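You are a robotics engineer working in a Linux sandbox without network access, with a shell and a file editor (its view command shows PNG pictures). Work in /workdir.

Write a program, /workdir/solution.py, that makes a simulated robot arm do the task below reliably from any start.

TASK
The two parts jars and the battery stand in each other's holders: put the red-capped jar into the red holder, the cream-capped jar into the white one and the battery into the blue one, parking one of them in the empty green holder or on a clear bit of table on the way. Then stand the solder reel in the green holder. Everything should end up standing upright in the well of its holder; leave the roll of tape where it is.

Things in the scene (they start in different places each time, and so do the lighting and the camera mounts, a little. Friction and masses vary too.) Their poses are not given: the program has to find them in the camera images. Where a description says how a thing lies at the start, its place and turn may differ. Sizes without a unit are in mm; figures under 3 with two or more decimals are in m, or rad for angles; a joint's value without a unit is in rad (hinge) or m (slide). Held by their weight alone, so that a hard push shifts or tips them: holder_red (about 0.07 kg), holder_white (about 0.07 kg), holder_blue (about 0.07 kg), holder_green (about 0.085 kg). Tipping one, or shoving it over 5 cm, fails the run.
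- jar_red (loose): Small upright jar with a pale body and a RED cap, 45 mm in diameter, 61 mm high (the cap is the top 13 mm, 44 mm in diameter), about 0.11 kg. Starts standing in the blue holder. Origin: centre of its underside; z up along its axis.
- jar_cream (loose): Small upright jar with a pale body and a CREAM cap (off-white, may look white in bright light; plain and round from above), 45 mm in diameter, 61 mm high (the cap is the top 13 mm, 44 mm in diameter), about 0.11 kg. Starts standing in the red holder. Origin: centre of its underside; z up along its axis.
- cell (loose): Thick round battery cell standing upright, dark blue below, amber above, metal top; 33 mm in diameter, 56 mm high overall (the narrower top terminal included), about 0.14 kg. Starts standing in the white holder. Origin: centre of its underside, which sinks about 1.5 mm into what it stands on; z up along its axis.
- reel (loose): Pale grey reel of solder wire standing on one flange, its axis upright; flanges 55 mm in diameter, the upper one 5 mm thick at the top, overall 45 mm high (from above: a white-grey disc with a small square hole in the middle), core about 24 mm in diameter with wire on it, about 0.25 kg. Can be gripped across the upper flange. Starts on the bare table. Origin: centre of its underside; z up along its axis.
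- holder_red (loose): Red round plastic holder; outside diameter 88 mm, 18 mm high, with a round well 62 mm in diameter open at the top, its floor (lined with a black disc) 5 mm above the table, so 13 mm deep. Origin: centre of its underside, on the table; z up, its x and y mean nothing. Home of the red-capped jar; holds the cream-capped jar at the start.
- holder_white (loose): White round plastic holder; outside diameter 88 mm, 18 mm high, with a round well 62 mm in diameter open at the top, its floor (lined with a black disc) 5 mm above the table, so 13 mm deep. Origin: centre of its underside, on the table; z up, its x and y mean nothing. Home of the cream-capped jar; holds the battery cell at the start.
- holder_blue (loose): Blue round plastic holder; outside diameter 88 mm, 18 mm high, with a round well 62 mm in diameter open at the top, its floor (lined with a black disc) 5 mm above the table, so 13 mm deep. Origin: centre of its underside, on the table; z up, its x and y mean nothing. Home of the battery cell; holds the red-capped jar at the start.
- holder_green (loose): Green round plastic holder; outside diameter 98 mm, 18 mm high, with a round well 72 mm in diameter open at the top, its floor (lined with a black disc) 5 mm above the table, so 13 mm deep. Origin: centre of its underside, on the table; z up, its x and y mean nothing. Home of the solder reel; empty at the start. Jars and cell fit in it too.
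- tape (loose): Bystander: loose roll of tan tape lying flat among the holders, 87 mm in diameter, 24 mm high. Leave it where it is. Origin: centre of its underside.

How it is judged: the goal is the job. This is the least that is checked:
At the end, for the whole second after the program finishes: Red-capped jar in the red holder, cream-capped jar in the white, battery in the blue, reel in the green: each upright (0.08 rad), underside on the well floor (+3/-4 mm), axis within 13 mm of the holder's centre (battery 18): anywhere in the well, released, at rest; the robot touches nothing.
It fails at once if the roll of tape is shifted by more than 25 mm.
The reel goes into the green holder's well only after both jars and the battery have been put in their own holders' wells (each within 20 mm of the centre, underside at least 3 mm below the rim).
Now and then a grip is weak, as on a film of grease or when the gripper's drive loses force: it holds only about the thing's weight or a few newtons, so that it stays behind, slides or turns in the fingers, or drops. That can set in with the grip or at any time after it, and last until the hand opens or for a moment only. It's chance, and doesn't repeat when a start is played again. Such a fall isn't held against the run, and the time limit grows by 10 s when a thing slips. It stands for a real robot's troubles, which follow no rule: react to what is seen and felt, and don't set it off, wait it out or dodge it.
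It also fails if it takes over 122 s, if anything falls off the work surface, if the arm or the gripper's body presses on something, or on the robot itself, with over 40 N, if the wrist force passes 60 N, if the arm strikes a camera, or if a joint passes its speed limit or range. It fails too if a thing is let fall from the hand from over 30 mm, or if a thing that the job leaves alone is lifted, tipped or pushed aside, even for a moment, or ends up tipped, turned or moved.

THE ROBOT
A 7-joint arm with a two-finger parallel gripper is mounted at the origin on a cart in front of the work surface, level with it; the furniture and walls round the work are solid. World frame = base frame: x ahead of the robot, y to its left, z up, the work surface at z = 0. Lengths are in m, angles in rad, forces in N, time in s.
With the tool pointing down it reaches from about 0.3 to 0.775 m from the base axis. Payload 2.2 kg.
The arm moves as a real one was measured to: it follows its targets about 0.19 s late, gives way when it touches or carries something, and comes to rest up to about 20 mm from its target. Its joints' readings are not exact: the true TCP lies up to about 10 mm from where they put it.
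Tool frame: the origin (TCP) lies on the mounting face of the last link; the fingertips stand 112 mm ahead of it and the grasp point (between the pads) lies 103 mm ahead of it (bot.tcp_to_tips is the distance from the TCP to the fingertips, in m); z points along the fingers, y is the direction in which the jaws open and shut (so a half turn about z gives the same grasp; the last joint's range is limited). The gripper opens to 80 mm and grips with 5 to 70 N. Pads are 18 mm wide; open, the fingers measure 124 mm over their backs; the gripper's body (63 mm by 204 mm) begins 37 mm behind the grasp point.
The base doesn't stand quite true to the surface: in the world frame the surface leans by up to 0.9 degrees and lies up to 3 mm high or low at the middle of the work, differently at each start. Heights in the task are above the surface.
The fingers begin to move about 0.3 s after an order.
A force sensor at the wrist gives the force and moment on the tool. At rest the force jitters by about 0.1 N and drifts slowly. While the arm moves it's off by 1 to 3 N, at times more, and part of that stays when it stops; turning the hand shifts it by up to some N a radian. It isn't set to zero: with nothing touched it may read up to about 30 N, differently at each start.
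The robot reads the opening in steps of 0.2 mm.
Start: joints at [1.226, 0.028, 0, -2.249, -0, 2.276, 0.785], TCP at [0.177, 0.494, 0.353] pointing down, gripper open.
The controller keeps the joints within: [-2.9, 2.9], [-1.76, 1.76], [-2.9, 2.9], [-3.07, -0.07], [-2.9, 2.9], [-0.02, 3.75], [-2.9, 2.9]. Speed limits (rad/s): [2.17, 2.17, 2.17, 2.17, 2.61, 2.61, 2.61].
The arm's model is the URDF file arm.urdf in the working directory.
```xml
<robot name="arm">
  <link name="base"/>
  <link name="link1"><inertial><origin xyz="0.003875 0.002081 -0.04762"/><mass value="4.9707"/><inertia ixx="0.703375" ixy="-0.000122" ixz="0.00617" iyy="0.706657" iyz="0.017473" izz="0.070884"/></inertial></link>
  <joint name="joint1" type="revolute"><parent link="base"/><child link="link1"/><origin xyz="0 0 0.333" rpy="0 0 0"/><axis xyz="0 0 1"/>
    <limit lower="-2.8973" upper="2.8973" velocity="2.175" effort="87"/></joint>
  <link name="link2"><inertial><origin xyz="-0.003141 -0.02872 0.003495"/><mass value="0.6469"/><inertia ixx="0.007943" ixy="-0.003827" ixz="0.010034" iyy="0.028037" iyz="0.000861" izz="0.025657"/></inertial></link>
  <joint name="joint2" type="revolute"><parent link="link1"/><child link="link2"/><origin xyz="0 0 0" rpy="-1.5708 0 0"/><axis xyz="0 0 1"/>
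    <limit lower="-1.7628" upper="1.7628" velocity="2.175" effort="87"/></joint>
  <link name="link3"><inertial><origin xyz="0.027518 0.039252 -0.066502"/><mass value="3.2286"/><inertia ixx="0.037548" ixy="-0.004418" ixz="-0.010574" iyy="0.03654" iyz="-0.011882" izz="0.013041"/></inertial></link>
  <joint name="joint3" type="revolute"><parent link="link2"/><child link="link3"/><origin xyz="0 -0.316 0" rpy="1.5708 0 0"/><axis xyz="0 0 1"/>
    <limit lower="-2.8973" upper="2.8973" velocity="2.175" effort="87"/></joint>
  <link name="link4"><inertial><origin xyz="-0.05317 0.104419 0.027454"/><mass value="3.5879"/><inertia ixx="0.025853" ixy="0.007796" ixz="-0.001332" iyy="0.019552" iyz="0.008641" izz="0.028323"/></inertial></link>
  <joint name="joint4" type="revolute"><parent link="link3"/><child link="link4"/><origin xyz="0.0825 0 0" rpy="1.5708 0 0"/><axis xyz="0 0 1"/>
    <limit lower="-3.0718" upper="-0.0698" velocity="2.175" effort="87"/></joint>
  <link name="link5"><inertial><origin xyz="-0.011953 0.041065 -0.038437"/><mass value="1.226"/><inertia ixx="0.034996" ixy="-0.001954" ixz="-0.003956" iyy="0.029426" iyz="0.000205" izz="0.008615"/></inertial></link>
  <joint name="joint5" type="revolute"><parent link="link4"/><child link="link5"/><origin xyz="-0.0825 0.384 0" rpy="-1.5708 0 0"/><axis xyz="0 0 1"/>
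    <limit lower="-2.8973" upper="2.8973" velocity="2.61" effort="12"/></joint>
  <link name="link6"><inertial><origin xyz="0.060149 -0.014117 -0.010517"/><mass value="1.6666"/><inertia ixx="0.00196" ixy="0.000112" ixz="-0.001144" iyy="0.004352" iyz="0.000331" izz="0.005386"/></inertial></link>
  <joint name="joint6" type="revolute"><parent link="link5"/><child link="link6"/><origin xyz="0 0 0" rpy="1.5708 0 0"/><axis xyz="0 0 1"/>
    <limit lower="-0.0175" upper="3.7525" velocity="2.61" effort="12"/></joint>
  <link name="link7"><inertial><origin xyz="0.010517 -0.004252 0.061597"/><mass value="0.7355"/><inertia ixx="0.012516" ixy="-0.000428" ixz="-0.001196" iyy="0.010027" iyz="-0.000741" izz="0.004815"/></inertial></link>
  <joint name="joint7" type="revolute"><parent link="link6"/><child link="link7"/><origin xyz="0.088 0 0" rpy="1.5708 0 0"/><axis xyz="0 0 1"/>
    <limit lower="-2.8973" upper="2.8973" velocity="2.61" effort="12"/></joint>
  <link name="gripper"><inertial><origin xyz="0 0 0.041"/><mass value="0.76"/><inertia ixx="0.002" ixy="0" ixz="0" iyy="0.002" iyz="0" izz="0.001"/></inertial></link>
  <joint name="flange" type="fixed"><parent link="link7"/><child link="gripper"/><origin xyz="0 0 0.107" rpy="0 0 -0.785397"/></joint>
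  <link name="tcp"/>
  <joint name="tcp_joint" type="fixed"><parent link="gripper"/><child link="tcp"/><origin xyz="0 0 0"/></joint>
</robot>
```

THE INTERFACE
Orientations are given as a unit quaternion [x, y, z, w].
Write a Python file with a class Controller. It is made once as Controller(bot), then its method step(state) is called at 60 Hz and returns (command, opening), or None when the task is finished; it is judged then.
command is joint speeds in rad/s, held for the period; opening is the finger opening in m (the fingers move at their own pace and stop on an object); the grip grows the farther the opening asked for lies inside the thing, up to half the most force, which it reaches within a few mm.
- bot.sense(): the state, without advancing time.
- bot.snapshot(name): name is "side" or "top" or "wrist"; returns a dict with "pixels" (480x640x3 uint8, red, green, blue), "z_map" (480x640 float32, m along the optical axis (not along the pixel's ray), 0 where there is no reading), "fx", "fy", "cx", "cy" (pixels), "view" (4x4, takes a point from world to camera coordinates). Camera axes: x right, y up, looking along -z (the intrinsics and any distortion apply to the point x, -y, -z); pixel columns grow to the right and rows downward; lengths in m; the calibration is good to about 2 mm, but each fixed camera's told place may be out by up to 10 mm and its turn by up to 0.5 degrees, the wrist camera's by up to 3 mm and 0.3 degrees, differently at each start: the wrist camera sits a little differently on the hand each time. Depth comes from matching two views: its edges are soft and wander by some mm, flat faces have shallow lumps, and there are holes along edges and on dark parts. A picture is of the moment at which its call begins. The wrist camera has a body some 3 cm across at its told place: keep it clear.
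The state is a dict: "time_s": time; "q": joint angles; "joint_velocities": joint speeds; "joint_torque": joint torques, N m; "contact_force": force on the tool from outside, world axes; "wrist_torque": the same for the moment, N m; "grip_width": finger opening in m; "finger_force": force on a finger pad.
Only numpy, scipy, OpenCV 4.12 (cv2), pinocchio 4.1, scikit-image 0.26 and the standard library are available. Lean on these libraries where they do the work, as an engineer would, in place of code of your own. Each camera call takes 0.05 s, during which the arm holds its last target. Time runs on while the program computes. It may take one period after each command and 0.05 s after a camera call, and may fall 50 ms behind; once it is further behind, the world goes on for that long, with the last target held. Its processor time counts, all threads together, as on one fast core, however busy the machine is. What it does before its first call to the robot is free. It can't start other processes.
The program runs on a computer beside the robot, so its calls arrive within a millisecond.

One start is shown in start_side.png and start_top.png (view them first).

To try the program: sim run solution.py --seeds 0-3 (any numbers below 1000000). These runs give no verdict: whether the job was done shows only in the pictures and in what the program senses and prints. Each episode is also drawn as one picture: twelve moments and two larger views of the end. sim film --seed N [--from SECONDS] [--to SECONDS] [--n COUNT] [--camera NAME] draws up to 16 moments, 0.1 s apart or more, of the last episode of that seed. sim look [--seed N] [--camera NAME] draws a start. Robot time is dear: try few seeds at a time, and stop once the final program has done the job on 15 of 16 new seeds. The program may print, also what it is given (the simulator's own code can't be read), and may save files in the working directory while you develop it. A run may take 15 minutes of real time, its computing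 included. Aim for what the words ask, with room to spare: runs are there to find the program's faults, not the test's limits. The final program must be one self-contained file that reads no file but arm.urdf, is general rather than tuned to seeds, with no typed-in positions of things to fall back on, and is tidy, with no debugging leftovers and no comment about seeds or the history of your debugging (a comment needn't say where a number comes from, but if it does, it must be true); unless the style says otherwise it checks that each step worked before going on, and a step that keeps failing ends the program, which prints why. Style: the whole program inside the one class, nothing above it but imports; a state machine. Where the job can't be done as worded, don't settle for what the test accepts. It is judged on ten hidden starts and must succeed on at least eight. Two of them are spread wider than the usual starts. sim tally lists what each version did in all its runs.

View /workdir/start_side.png

View /workdir/start_top.png

```bash
cd /workdir; ls -la; sim --help; sim run --help; sim look --help; sim film --help; nproc; python -V
```

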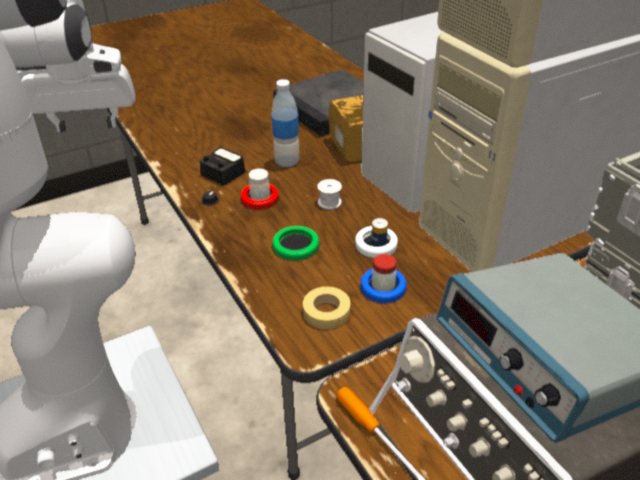

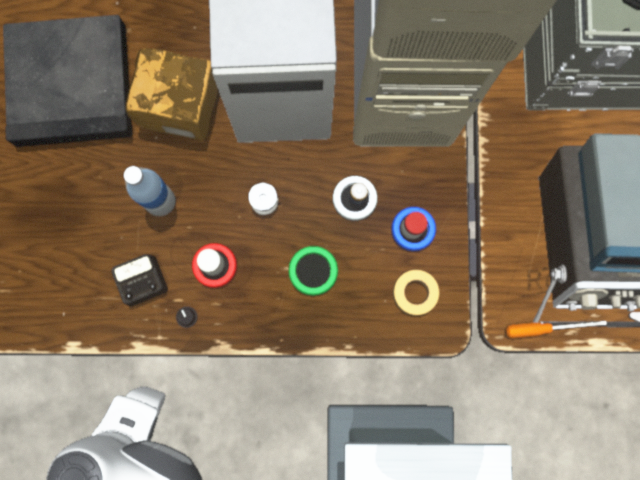

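```text
total 956
drwxr-xr-x  3 agent agent   4096 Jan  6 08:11 .
drwxr-xr-x 23 root  root    4096 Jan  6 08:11 ..
-rw-r--r--  1 agent agent   3566 Jan  1  1970 arm.urdf
drwxr-xr-x  2 agent agent   4096 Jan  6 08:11 pics
-rw-r--r--  1 agent agent 501865 Jan  1  1970 start_side.png
-rw-r--r--  1 agent agent 455471 Jan  1  1970 start_top.png
usage: sim [-h] {run,look,film,tally} ...

positional arguments:
  {run,look,film,tally}

options:
  -h, --help            show this help message and exit
usage: sim run [-h] [--seeds SEEDS] [--film] program

positional arguments:
  program

options:
  -h, --help     show this help message and exit
  --seeds SEEDS
  --film
usage: sim look [-h] [--seed SEED] [--camera CAMERA]

options:
  -h, --help       show this help message and exit
  --seed SEED
  --camera CAMERA
usage: sim film [-h] [--seed SEED] [--from START] [--to STOP] [--n N]
                [--camera CAMERA]

options:
  -h, --help       show this help message and exit
  --seed SEED
  --from START
  --to STOP
  --n N
  --camera CAMERA
4
Python 3.13.15
```

```bash
cd /workdir; for s in 1 2 3 4 5 6; do sim look --seed $s --camera top; done; sim look --seed 1 --camera wrist; sim look --seed 1; ls pics; sim tally
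```

```text
picture: /workdir/pics/look_1.png
picture: /workdir/pics/look_2.png
picture: /workdir/pics/look_3.png
picture: /workdir/pics/look_4.png
picture: /workdir/pics/look_5.png
picture: /workdir/pics/look_6.png
picture: /workdir/pics/look_7.png
picture: /workdir/pics/look_8.png
look_1.png
look_2.png
look_3.png
look_4.png
look_5.png
look_6.png
look_7.png
look_8.png
no runs yet
```

```bash
cd /workdir; python -c "
import cv2,numpy as np
I=[cv2.imread(f'pics/look_{i}.png') for i in range(1,9)]
print([i.shape for i in I])
I=[cv2.resize(i,(640,480)) for i in I]
cv2.imwrite('m.png',np.vstack([np.hstack(I[0:3]),np.hstack(I[3:6]),np.hstack(I[6:8]+[I[0]*0])]))"
```

View /workdir/m.png

```text
[(480, 640, 3), (480, 640, 3), (480, 640, 3), (480, 640, 3), (480, 640, 3), (480, 640, 3), (480, 640, 3), (480, 640, 3)]
```

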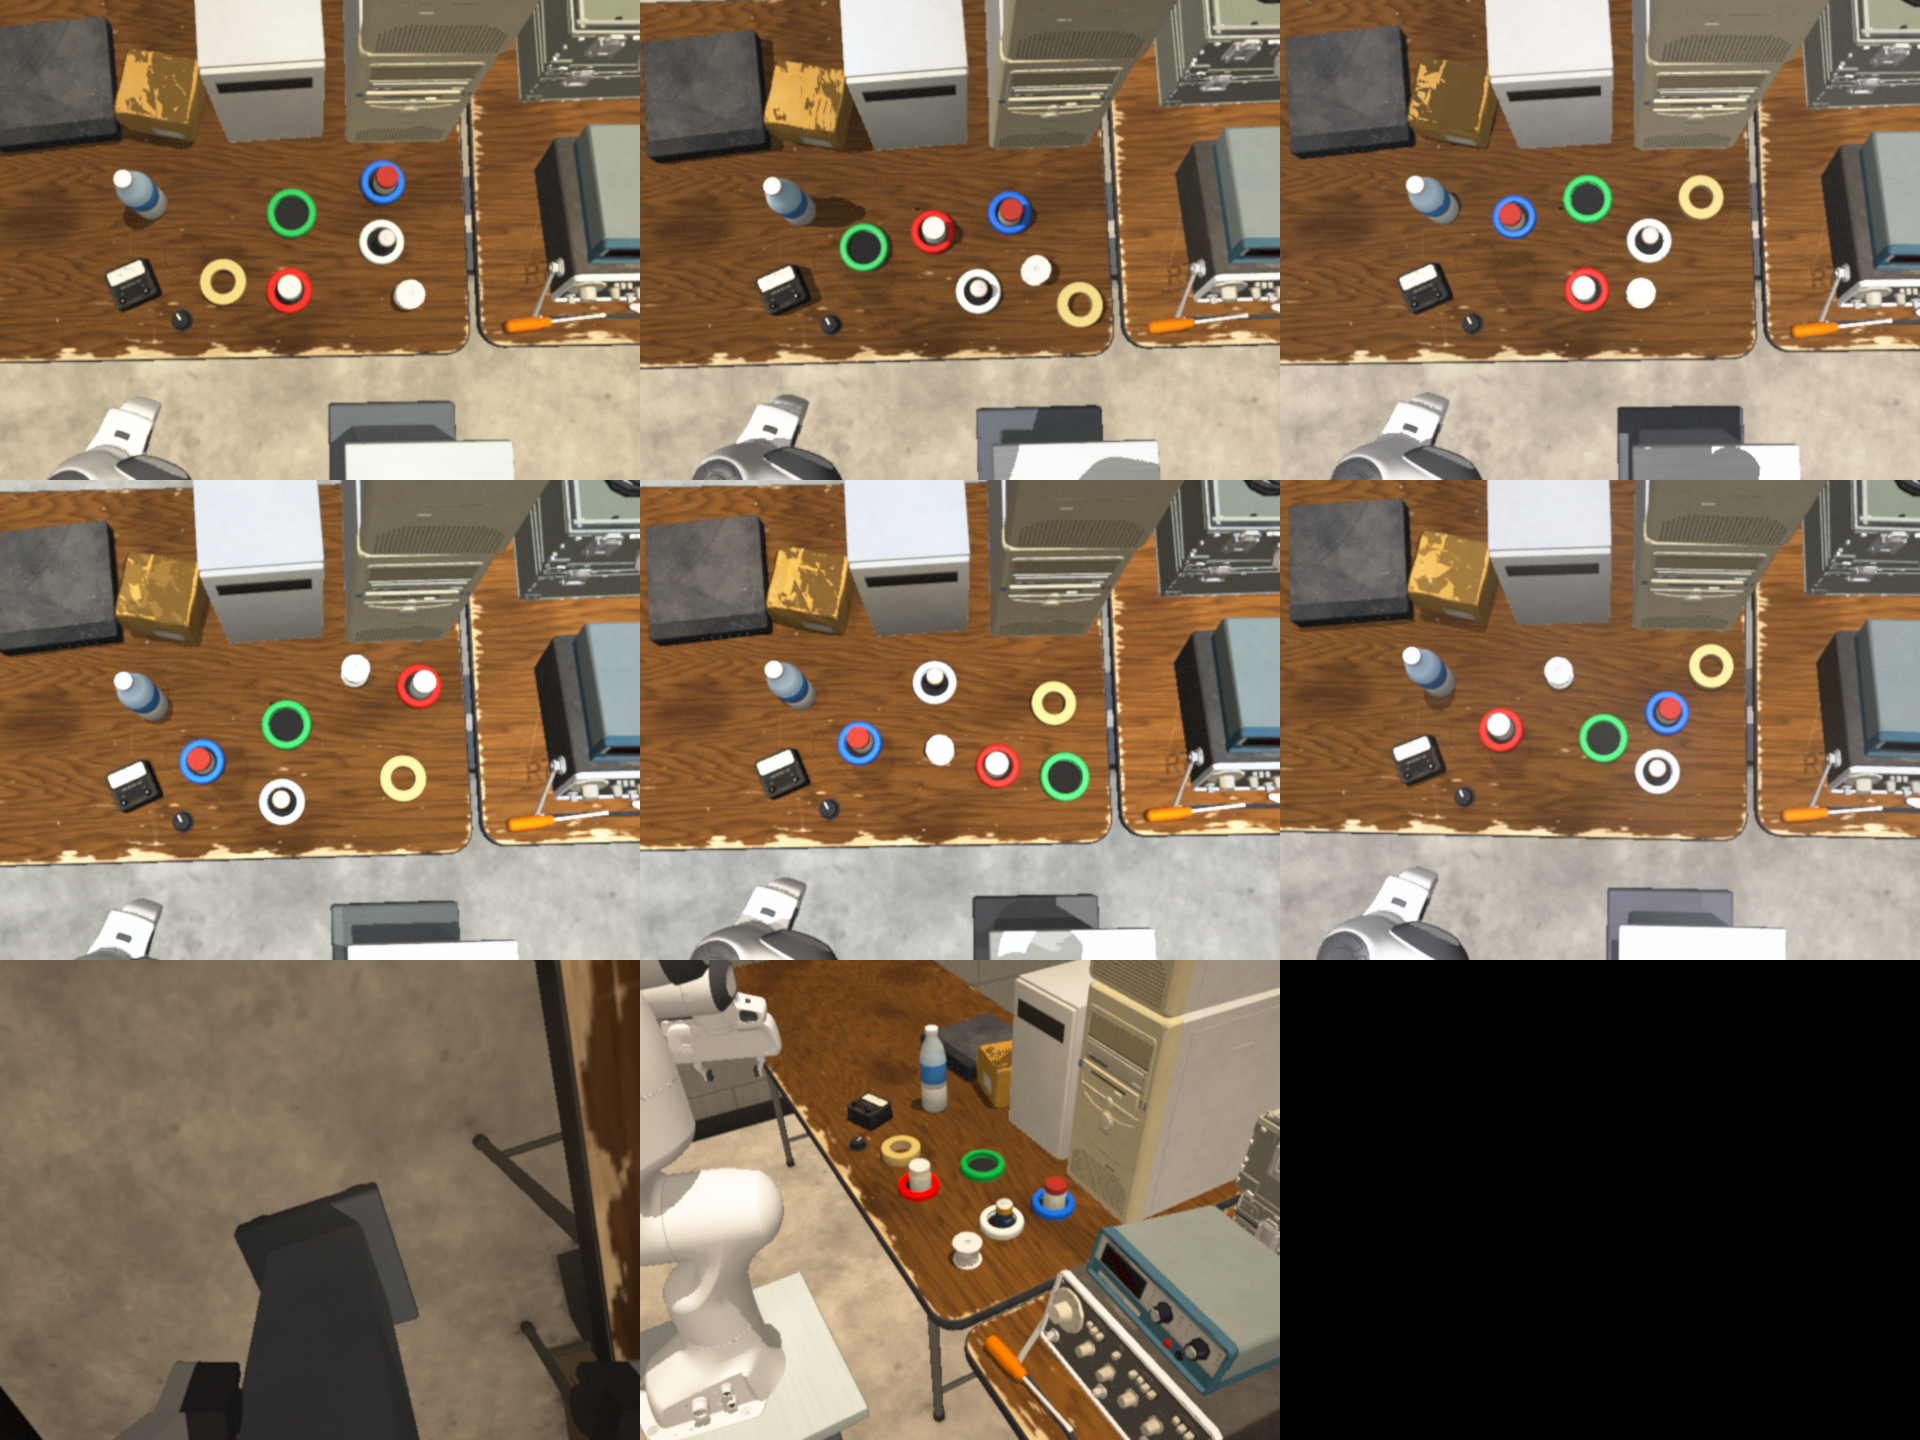

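```bash
cd /workdir; mkdir -p d; cat > probe.py <<'E'
import numpy as np, pickle, time, os
class Controller:
    def __init__(s,bot):
        s.bot=bot
    def step(s,st):
        d={n:s.bot.snapshot(n) for n in ('top','side','wrist')}
        d['st']=st
        k=len([f for f in os.listdir('d') if f.startswith('start')])
        pickle.dump(d,open(f'd/start_{int(abs(st["contact_force"][0])*1e4)}.pkl','wb'))
        print(st, dir(s.bot), s.bot.tcp_to_tips)
        for n in ('top','side','wrist'):
            print(n,{k:v for k,v in d[n].items() if k not in('pixels','z_map','view')}); print(np.linalg.inv(d[n]['view']).round(4))
        return None
E
sim run probe.py --seeds 1-4; ls d
```

```text
seed 1: ran (1.45 s)
  peaks (forces smoothed over 0.04 s; joint_speed as a share of its limit): {'wrist_N': 0.06, 'joint_speed': 0.0}
  printed:
    {'time_s': 0.0, 'q': array([ 1.22590749e+00,  3.20562420e-02,  1.00758602e-04, -2.24797433e+00,
           -4.05644272e-06,  2.27640083e+00,  7.85398307e-01]), 'joint_velocities': array([-0.00097598, -0.00047   ,  0.00134138,  0.00102115,  0.00091002,
            0.0010174 ,  0.00060714]), 'joint_torque': array([ -0.36175059, -29.76146784,  -0.28606567,  21.2266276 ,
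             0.49199076,   2.38076427,  -0.06318495]), 'contact_force': array([  1.62716144, -10.59181826,  -4.77619967]), 'wrist_torque': array([-0.11897563,  0.02995853, -0.12220062]), 'finger_force': 0.0, 'grip_width': 0.080422} ['IKError', '__class__', '__delattr__', '__dict__', '__dir__', '__doc__', '__eq__', '__format__', '__ge__', '__getattribute__', '__getstate__', '__gt__', '__hash__', '__init__', '__init_subclass__', '__le__', '__lt__', '__module__', '__ne__', '__new__', '__reduce__', '__reduce_ex__', '__repr__', '__setattr__', '__sizeof__', '__str__', '__subclasshook__', '__weakref__', 'sense', 'snapshot', 'tcp_to_tips'] 0.1122
    top {'fx': 687.1582723636789, 'fy': 687.1582723636789, 'cx': 320.71749986840996, 'cy': 255.9982287526915}
    [[-0.019   0.9937 -0.1109  0.3537]
     [-0.9998 -0.0186  0.0048  0.2172]
     [ 0.0027  0.1109  0.9938  1.3351]
     [ 0.      0.      0.      1.    ]]
    side {'fx': 642.8441953431411, 'fy': 642.8441953431411, 'cx': 324.5332113965315, 'cy': 226.9638631575615}
    [[ 0.8687  0.3319 -0.3678  0.0328]
     [-0.495   0.5518 -0.6712 -0.7007]
     [-0.0198  0.7651  0.6436  0.8686]
     [ 0.      0.      0.      1.    ]]
    wrist {'fx': 484.46221471783656, 'fy': 484.46221471783656, 'cx': 320.6474018481737, 'cy': 241.1914736773231}
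    [[ 9.409e-01  3.128e-01  1.297e-01  1.842e-01]
     [-3.386e-01  8.685e-01  3.619e-01  5.803e-01]
     [ 5.000e-04 -3.844e-01  9.232e-01  3.295e-01]
     [ 0.000e+00  0.000e+00  0.000e+00  1.000e+00]]
seed 2: ran (1.45 s)
  peaks (forces smoothed over 0.04 s; joint_speed as a share of its limit): {'wrist_N': 0.04, 'joint_speed': 0.0}
  printed:
    {'time_s': 0.0, 'q': array([ 1.22590635e+00,  3.20315519e-02,  1.03510218e-04, -2.24797735e+00,
           -8.56950531e-06,  2.27640393e+00,  7.85401189e-01]), 'joint_velocities': array([ 6.55750759e-04,  1.49922021e-04,  4.66103230e-04, -7.30217046e-04,
            5.71915036e-04,  7.25120806e-04,  5.19734403e-06]), 'joint_torque': array([-3.60885169e-02, -3.01158146e+01,  9.86834547e-03,  2.10463020e+01,
            4.74563089e-01,  2.34812160e+00, -7.67821506e-02]), 'contact_force': array([ -0.43352471,  -3.99477845, -15.90412244]), 'wrist_torque': array([ 0.13315443,  0.22372525, -0.06104218]), 'finger_force': 0.0, 'grip_width': 0.080422} ['IKError', '__class__', '__delattr__', '__dict__', '__dir__', '__doc__', '__eq__', '__format__', '__ge__', '__getattribute__', '__getstate__', '__gt__', '__hash__', '__init__', '__init_subclass__', '__le__', '__lt__', '__module__', '__ne__', '__new__', '__reduce__', '__reduce_ex__', '__repr__', '__setattr__', '__sizeof__', '__str__', '__subclasshook__', '__weakref__', 'sense', 'snapshot', 'tcp_to_tips'] 0.1122
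    top {'fx': 687.1582723636789, 'fy': 687.1582723636789, 'cx': 320.71749986840996, 'cy': 255.9982287526915}
    [[-0.0298  0.9886 -0.1478  0.3233]
     [-0.9994 -0.0322 -0.014   0.1924]
     [-0.0186  0.1473  0.9889  1.3651]
     [ 0.      0.      0.      1.    ]]
    side {'fx': 642.8441953431411, 'fy': 642.8441953431411, 'cx': 324.5332113965315, 'cy': 226.9638631575615}
    [[ 0.8714  0.3034 -0.3854  0.026 ]
     [-0.4902  0.5116 -0.7056 -0.7128]
     [-0.0169  0.8039  0.5946  0.8462]
     [ 0.      0.      0.      1.    ]]
    wrist {'fx': 484.46221471783656, 'fy': 484.46221471783656, 'cx': 320.6474018481737, 'cy': 241.1914736773231}
    [[ 9.409e-01  3.128e-01  1.297e-01  1.842e-01]
     [-3.386e-01  8.685e-01  3.619e-01  5.803e-01]
     [ 5.000e-04 -3.844e-01  9.232e-01  3.295e-01]
     [ 0.000e+00  0.000e+00  0.000e+00  1.000e+00]]
seed 3: ran (1.45 s)
  peaks (forces smoothed over 0.04 s; joint_speed as a share of its limit): {'wrist_N': 0.03, 'joint_speed': 0.0}
  printed:
    {'time_s': 0.0, 'q': array([ 1.22590239e+00,  3.20328286e-02,  9.89990188e-05, -2.24797857e+00,
            8.56973113e-07,  2.27639871e+00,  7.85402375e-01]), 'joint_velocities': array([ 1.01352143e-04,  5.70718897e-04,  3.38467588e-05, -3.51061012e-04,
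           -4.88342930e-05, -8.47224315e-04,  1.11670263e-04]), 'joint_torque': array([  0.37587264, -30.07402595,   0.40242964,  21.05139384,
             0.47113756,   2.35819489,  -0.06045552]), 'contact_force': array([5.23453225, 0.02258463, 0.57406246]), 'wrist_torque': array([ 0.00209169, -0.07311954, -0.04037233]), 'finger_force': 0.0, 'grip_width': 0.080422} ['IKError', '__class__', '__delattr__', '__dict__', '__dir__', '__doc__', '__eq__', '__format__', '__ge__', '__getattribute__', '__getstate__', '__gt__', '__hash__', '__init__', '__init_subclass__', '__le__', '__lt__', '__module__', '__ne__', '__new__', '__reduce__', '__reduce_ex__', '__repr__', '__setattr__', '__sizeof__', '__str__', '__subclasshook__', '__weakref__', 'sense', 'snapshot', 'tcp_to_tips'] 0.1122
    top {'fx': 687.1582723636789, 'fy': 687.1582723636789, 'cx': 320.71749986840996, 'cy': 255.9982287526915}
    [[-0.0122  0.9893 -0.1451  0.3215]
     [-0.9999 -0.013  -0.0047  0.2006]
     [-0.0065  0.1451  0.9894  1.3552]
     [ 0.      0.      0.      1.    ]]
    side {'fx': 642.8441953431411, 'fy': 642.8441953431411, 'cx': 324.5332113965315, 'cy': 226.9638631575615}
    [[ 0.8765  0.266  -0.4012 -0.0088]
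     [-0.4798  0.5486 -0.6847 -0.7083]
     [ 0.038   0.7926  0.6085  0.8409]
     [ 0.      0.      0.      1.    ]]
    wrist {'fx': 484.46221471783656, 'fy': 484.46221471783656, 'cx': 320.6474018481737, 'cy': 241.1914736773231}
    [[ 9.409e-01  3.128e-01  1.297e-01  1.842e-01]
     [-3.386e-01  8.685e-01  3.619e-01  5.803e-01]
     [ 5.000e-04 -3.844e-01  9.232e-01  3.295e-01]
     [ 0.000e+00  0.000e+00  0.000e+00  1.000e+00]]
seed 4: ran (1.45 s)
  peaks (forces smoothed over 0.04 s; joint_speed as a share of its limit): {'wrist_N': 0.05, 'joint_speed': 0.0}
  printed:
    {'time_s': 0.0, 'q': array([ 1.22590161e+00,  3.20570674e-02,  1.02429196e-04, -2.24796773e+00,
           -3.52102418e-06,  2.27639855e+00,  7.85393327e-01]), 'joint_velocities': array([-0.00034464, -0.00024847, -0.00047709,  0.00052282,  0.00069794,
           -0.00013635, -0.00012183]), 'joint_torque': array([ -0.23995056, -29.7742708 ,  -0.18843333,  21.21978772,
             0.47683458,   2.39465886,  -0.08033939]), 'contact_force': array([-13.07705396,  -1.13342982,  -3.93279761]), 'wrist_torque': array([ 0.01947551,  0.40133922, -0.14500737]), 'finger_force': 0.0, 'grip_width': 0.080422} ['IKError', '__class__', '__delattr__', '__dict__', '__dir__', '__doc__', '__eq__', '__format__', '__ge__', '__getattribute__', '__getstate__', '__gt__', '__hash__', '__init__', '__init_subclass__', '__le__', '__lt__', '__module__', '__ne__', '__new__', '__reduce__', '__reduce_ex__', '__repr__', '__setattr__', '__sizeof__', '__str__', '__subclasshook__', '__weakref__', 'sense', 'snapshot', 'tcp_to_tips'] 0.1122
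    top {'fx': 687.1582723636789, 'fy': 687.1582723636789, 'cx': 320.71749986840996, 'cy': 255.9982287526915}
    [[-0.0352  0.9895 -0.1404  0.3519]
     [-0.9994 -0.034   0.0114  0.2172]
     [ 0.0065  0.1407  0.99    1.3324]
     [ 0.      0.      0.      1.    ]]
    side {'fx': 642.8441953431411, 'fy': 642.8441953431411, 'cx': 324.5332113965315, 'cy': 226.9638631575615}
    [[ 0.8701  0.3026 -0.3891  0.0185]
     [-0.4928  0.5458 -0.6776 -0.6992]
     [ 0.0073  0.7813  0.6241  0.8724]
     [ 0.      0.      0.      1.    ]]
    wrist {'fx': 484.46221471783656, 'fy': 484.46221471783656, 'cx': 320.6474018481737, 'cy': 241.1914736773231}
    [[ 9.409e-01  3.128e-01  1.297e-01  1.842e-01]
     [-3.386e-01  8.685e-01  3.619e-01  5.803e-01]
     [ 5.000e-04 -3.844e-01  9.232e-01  3.295e-01]
     [ 0.000e+00  0.000e+00  0.000e+00  1.000e+00]]
4 run
start_130770.pkl
start_16271.pkl
start_4335.pkl
start_52345.pkl
```

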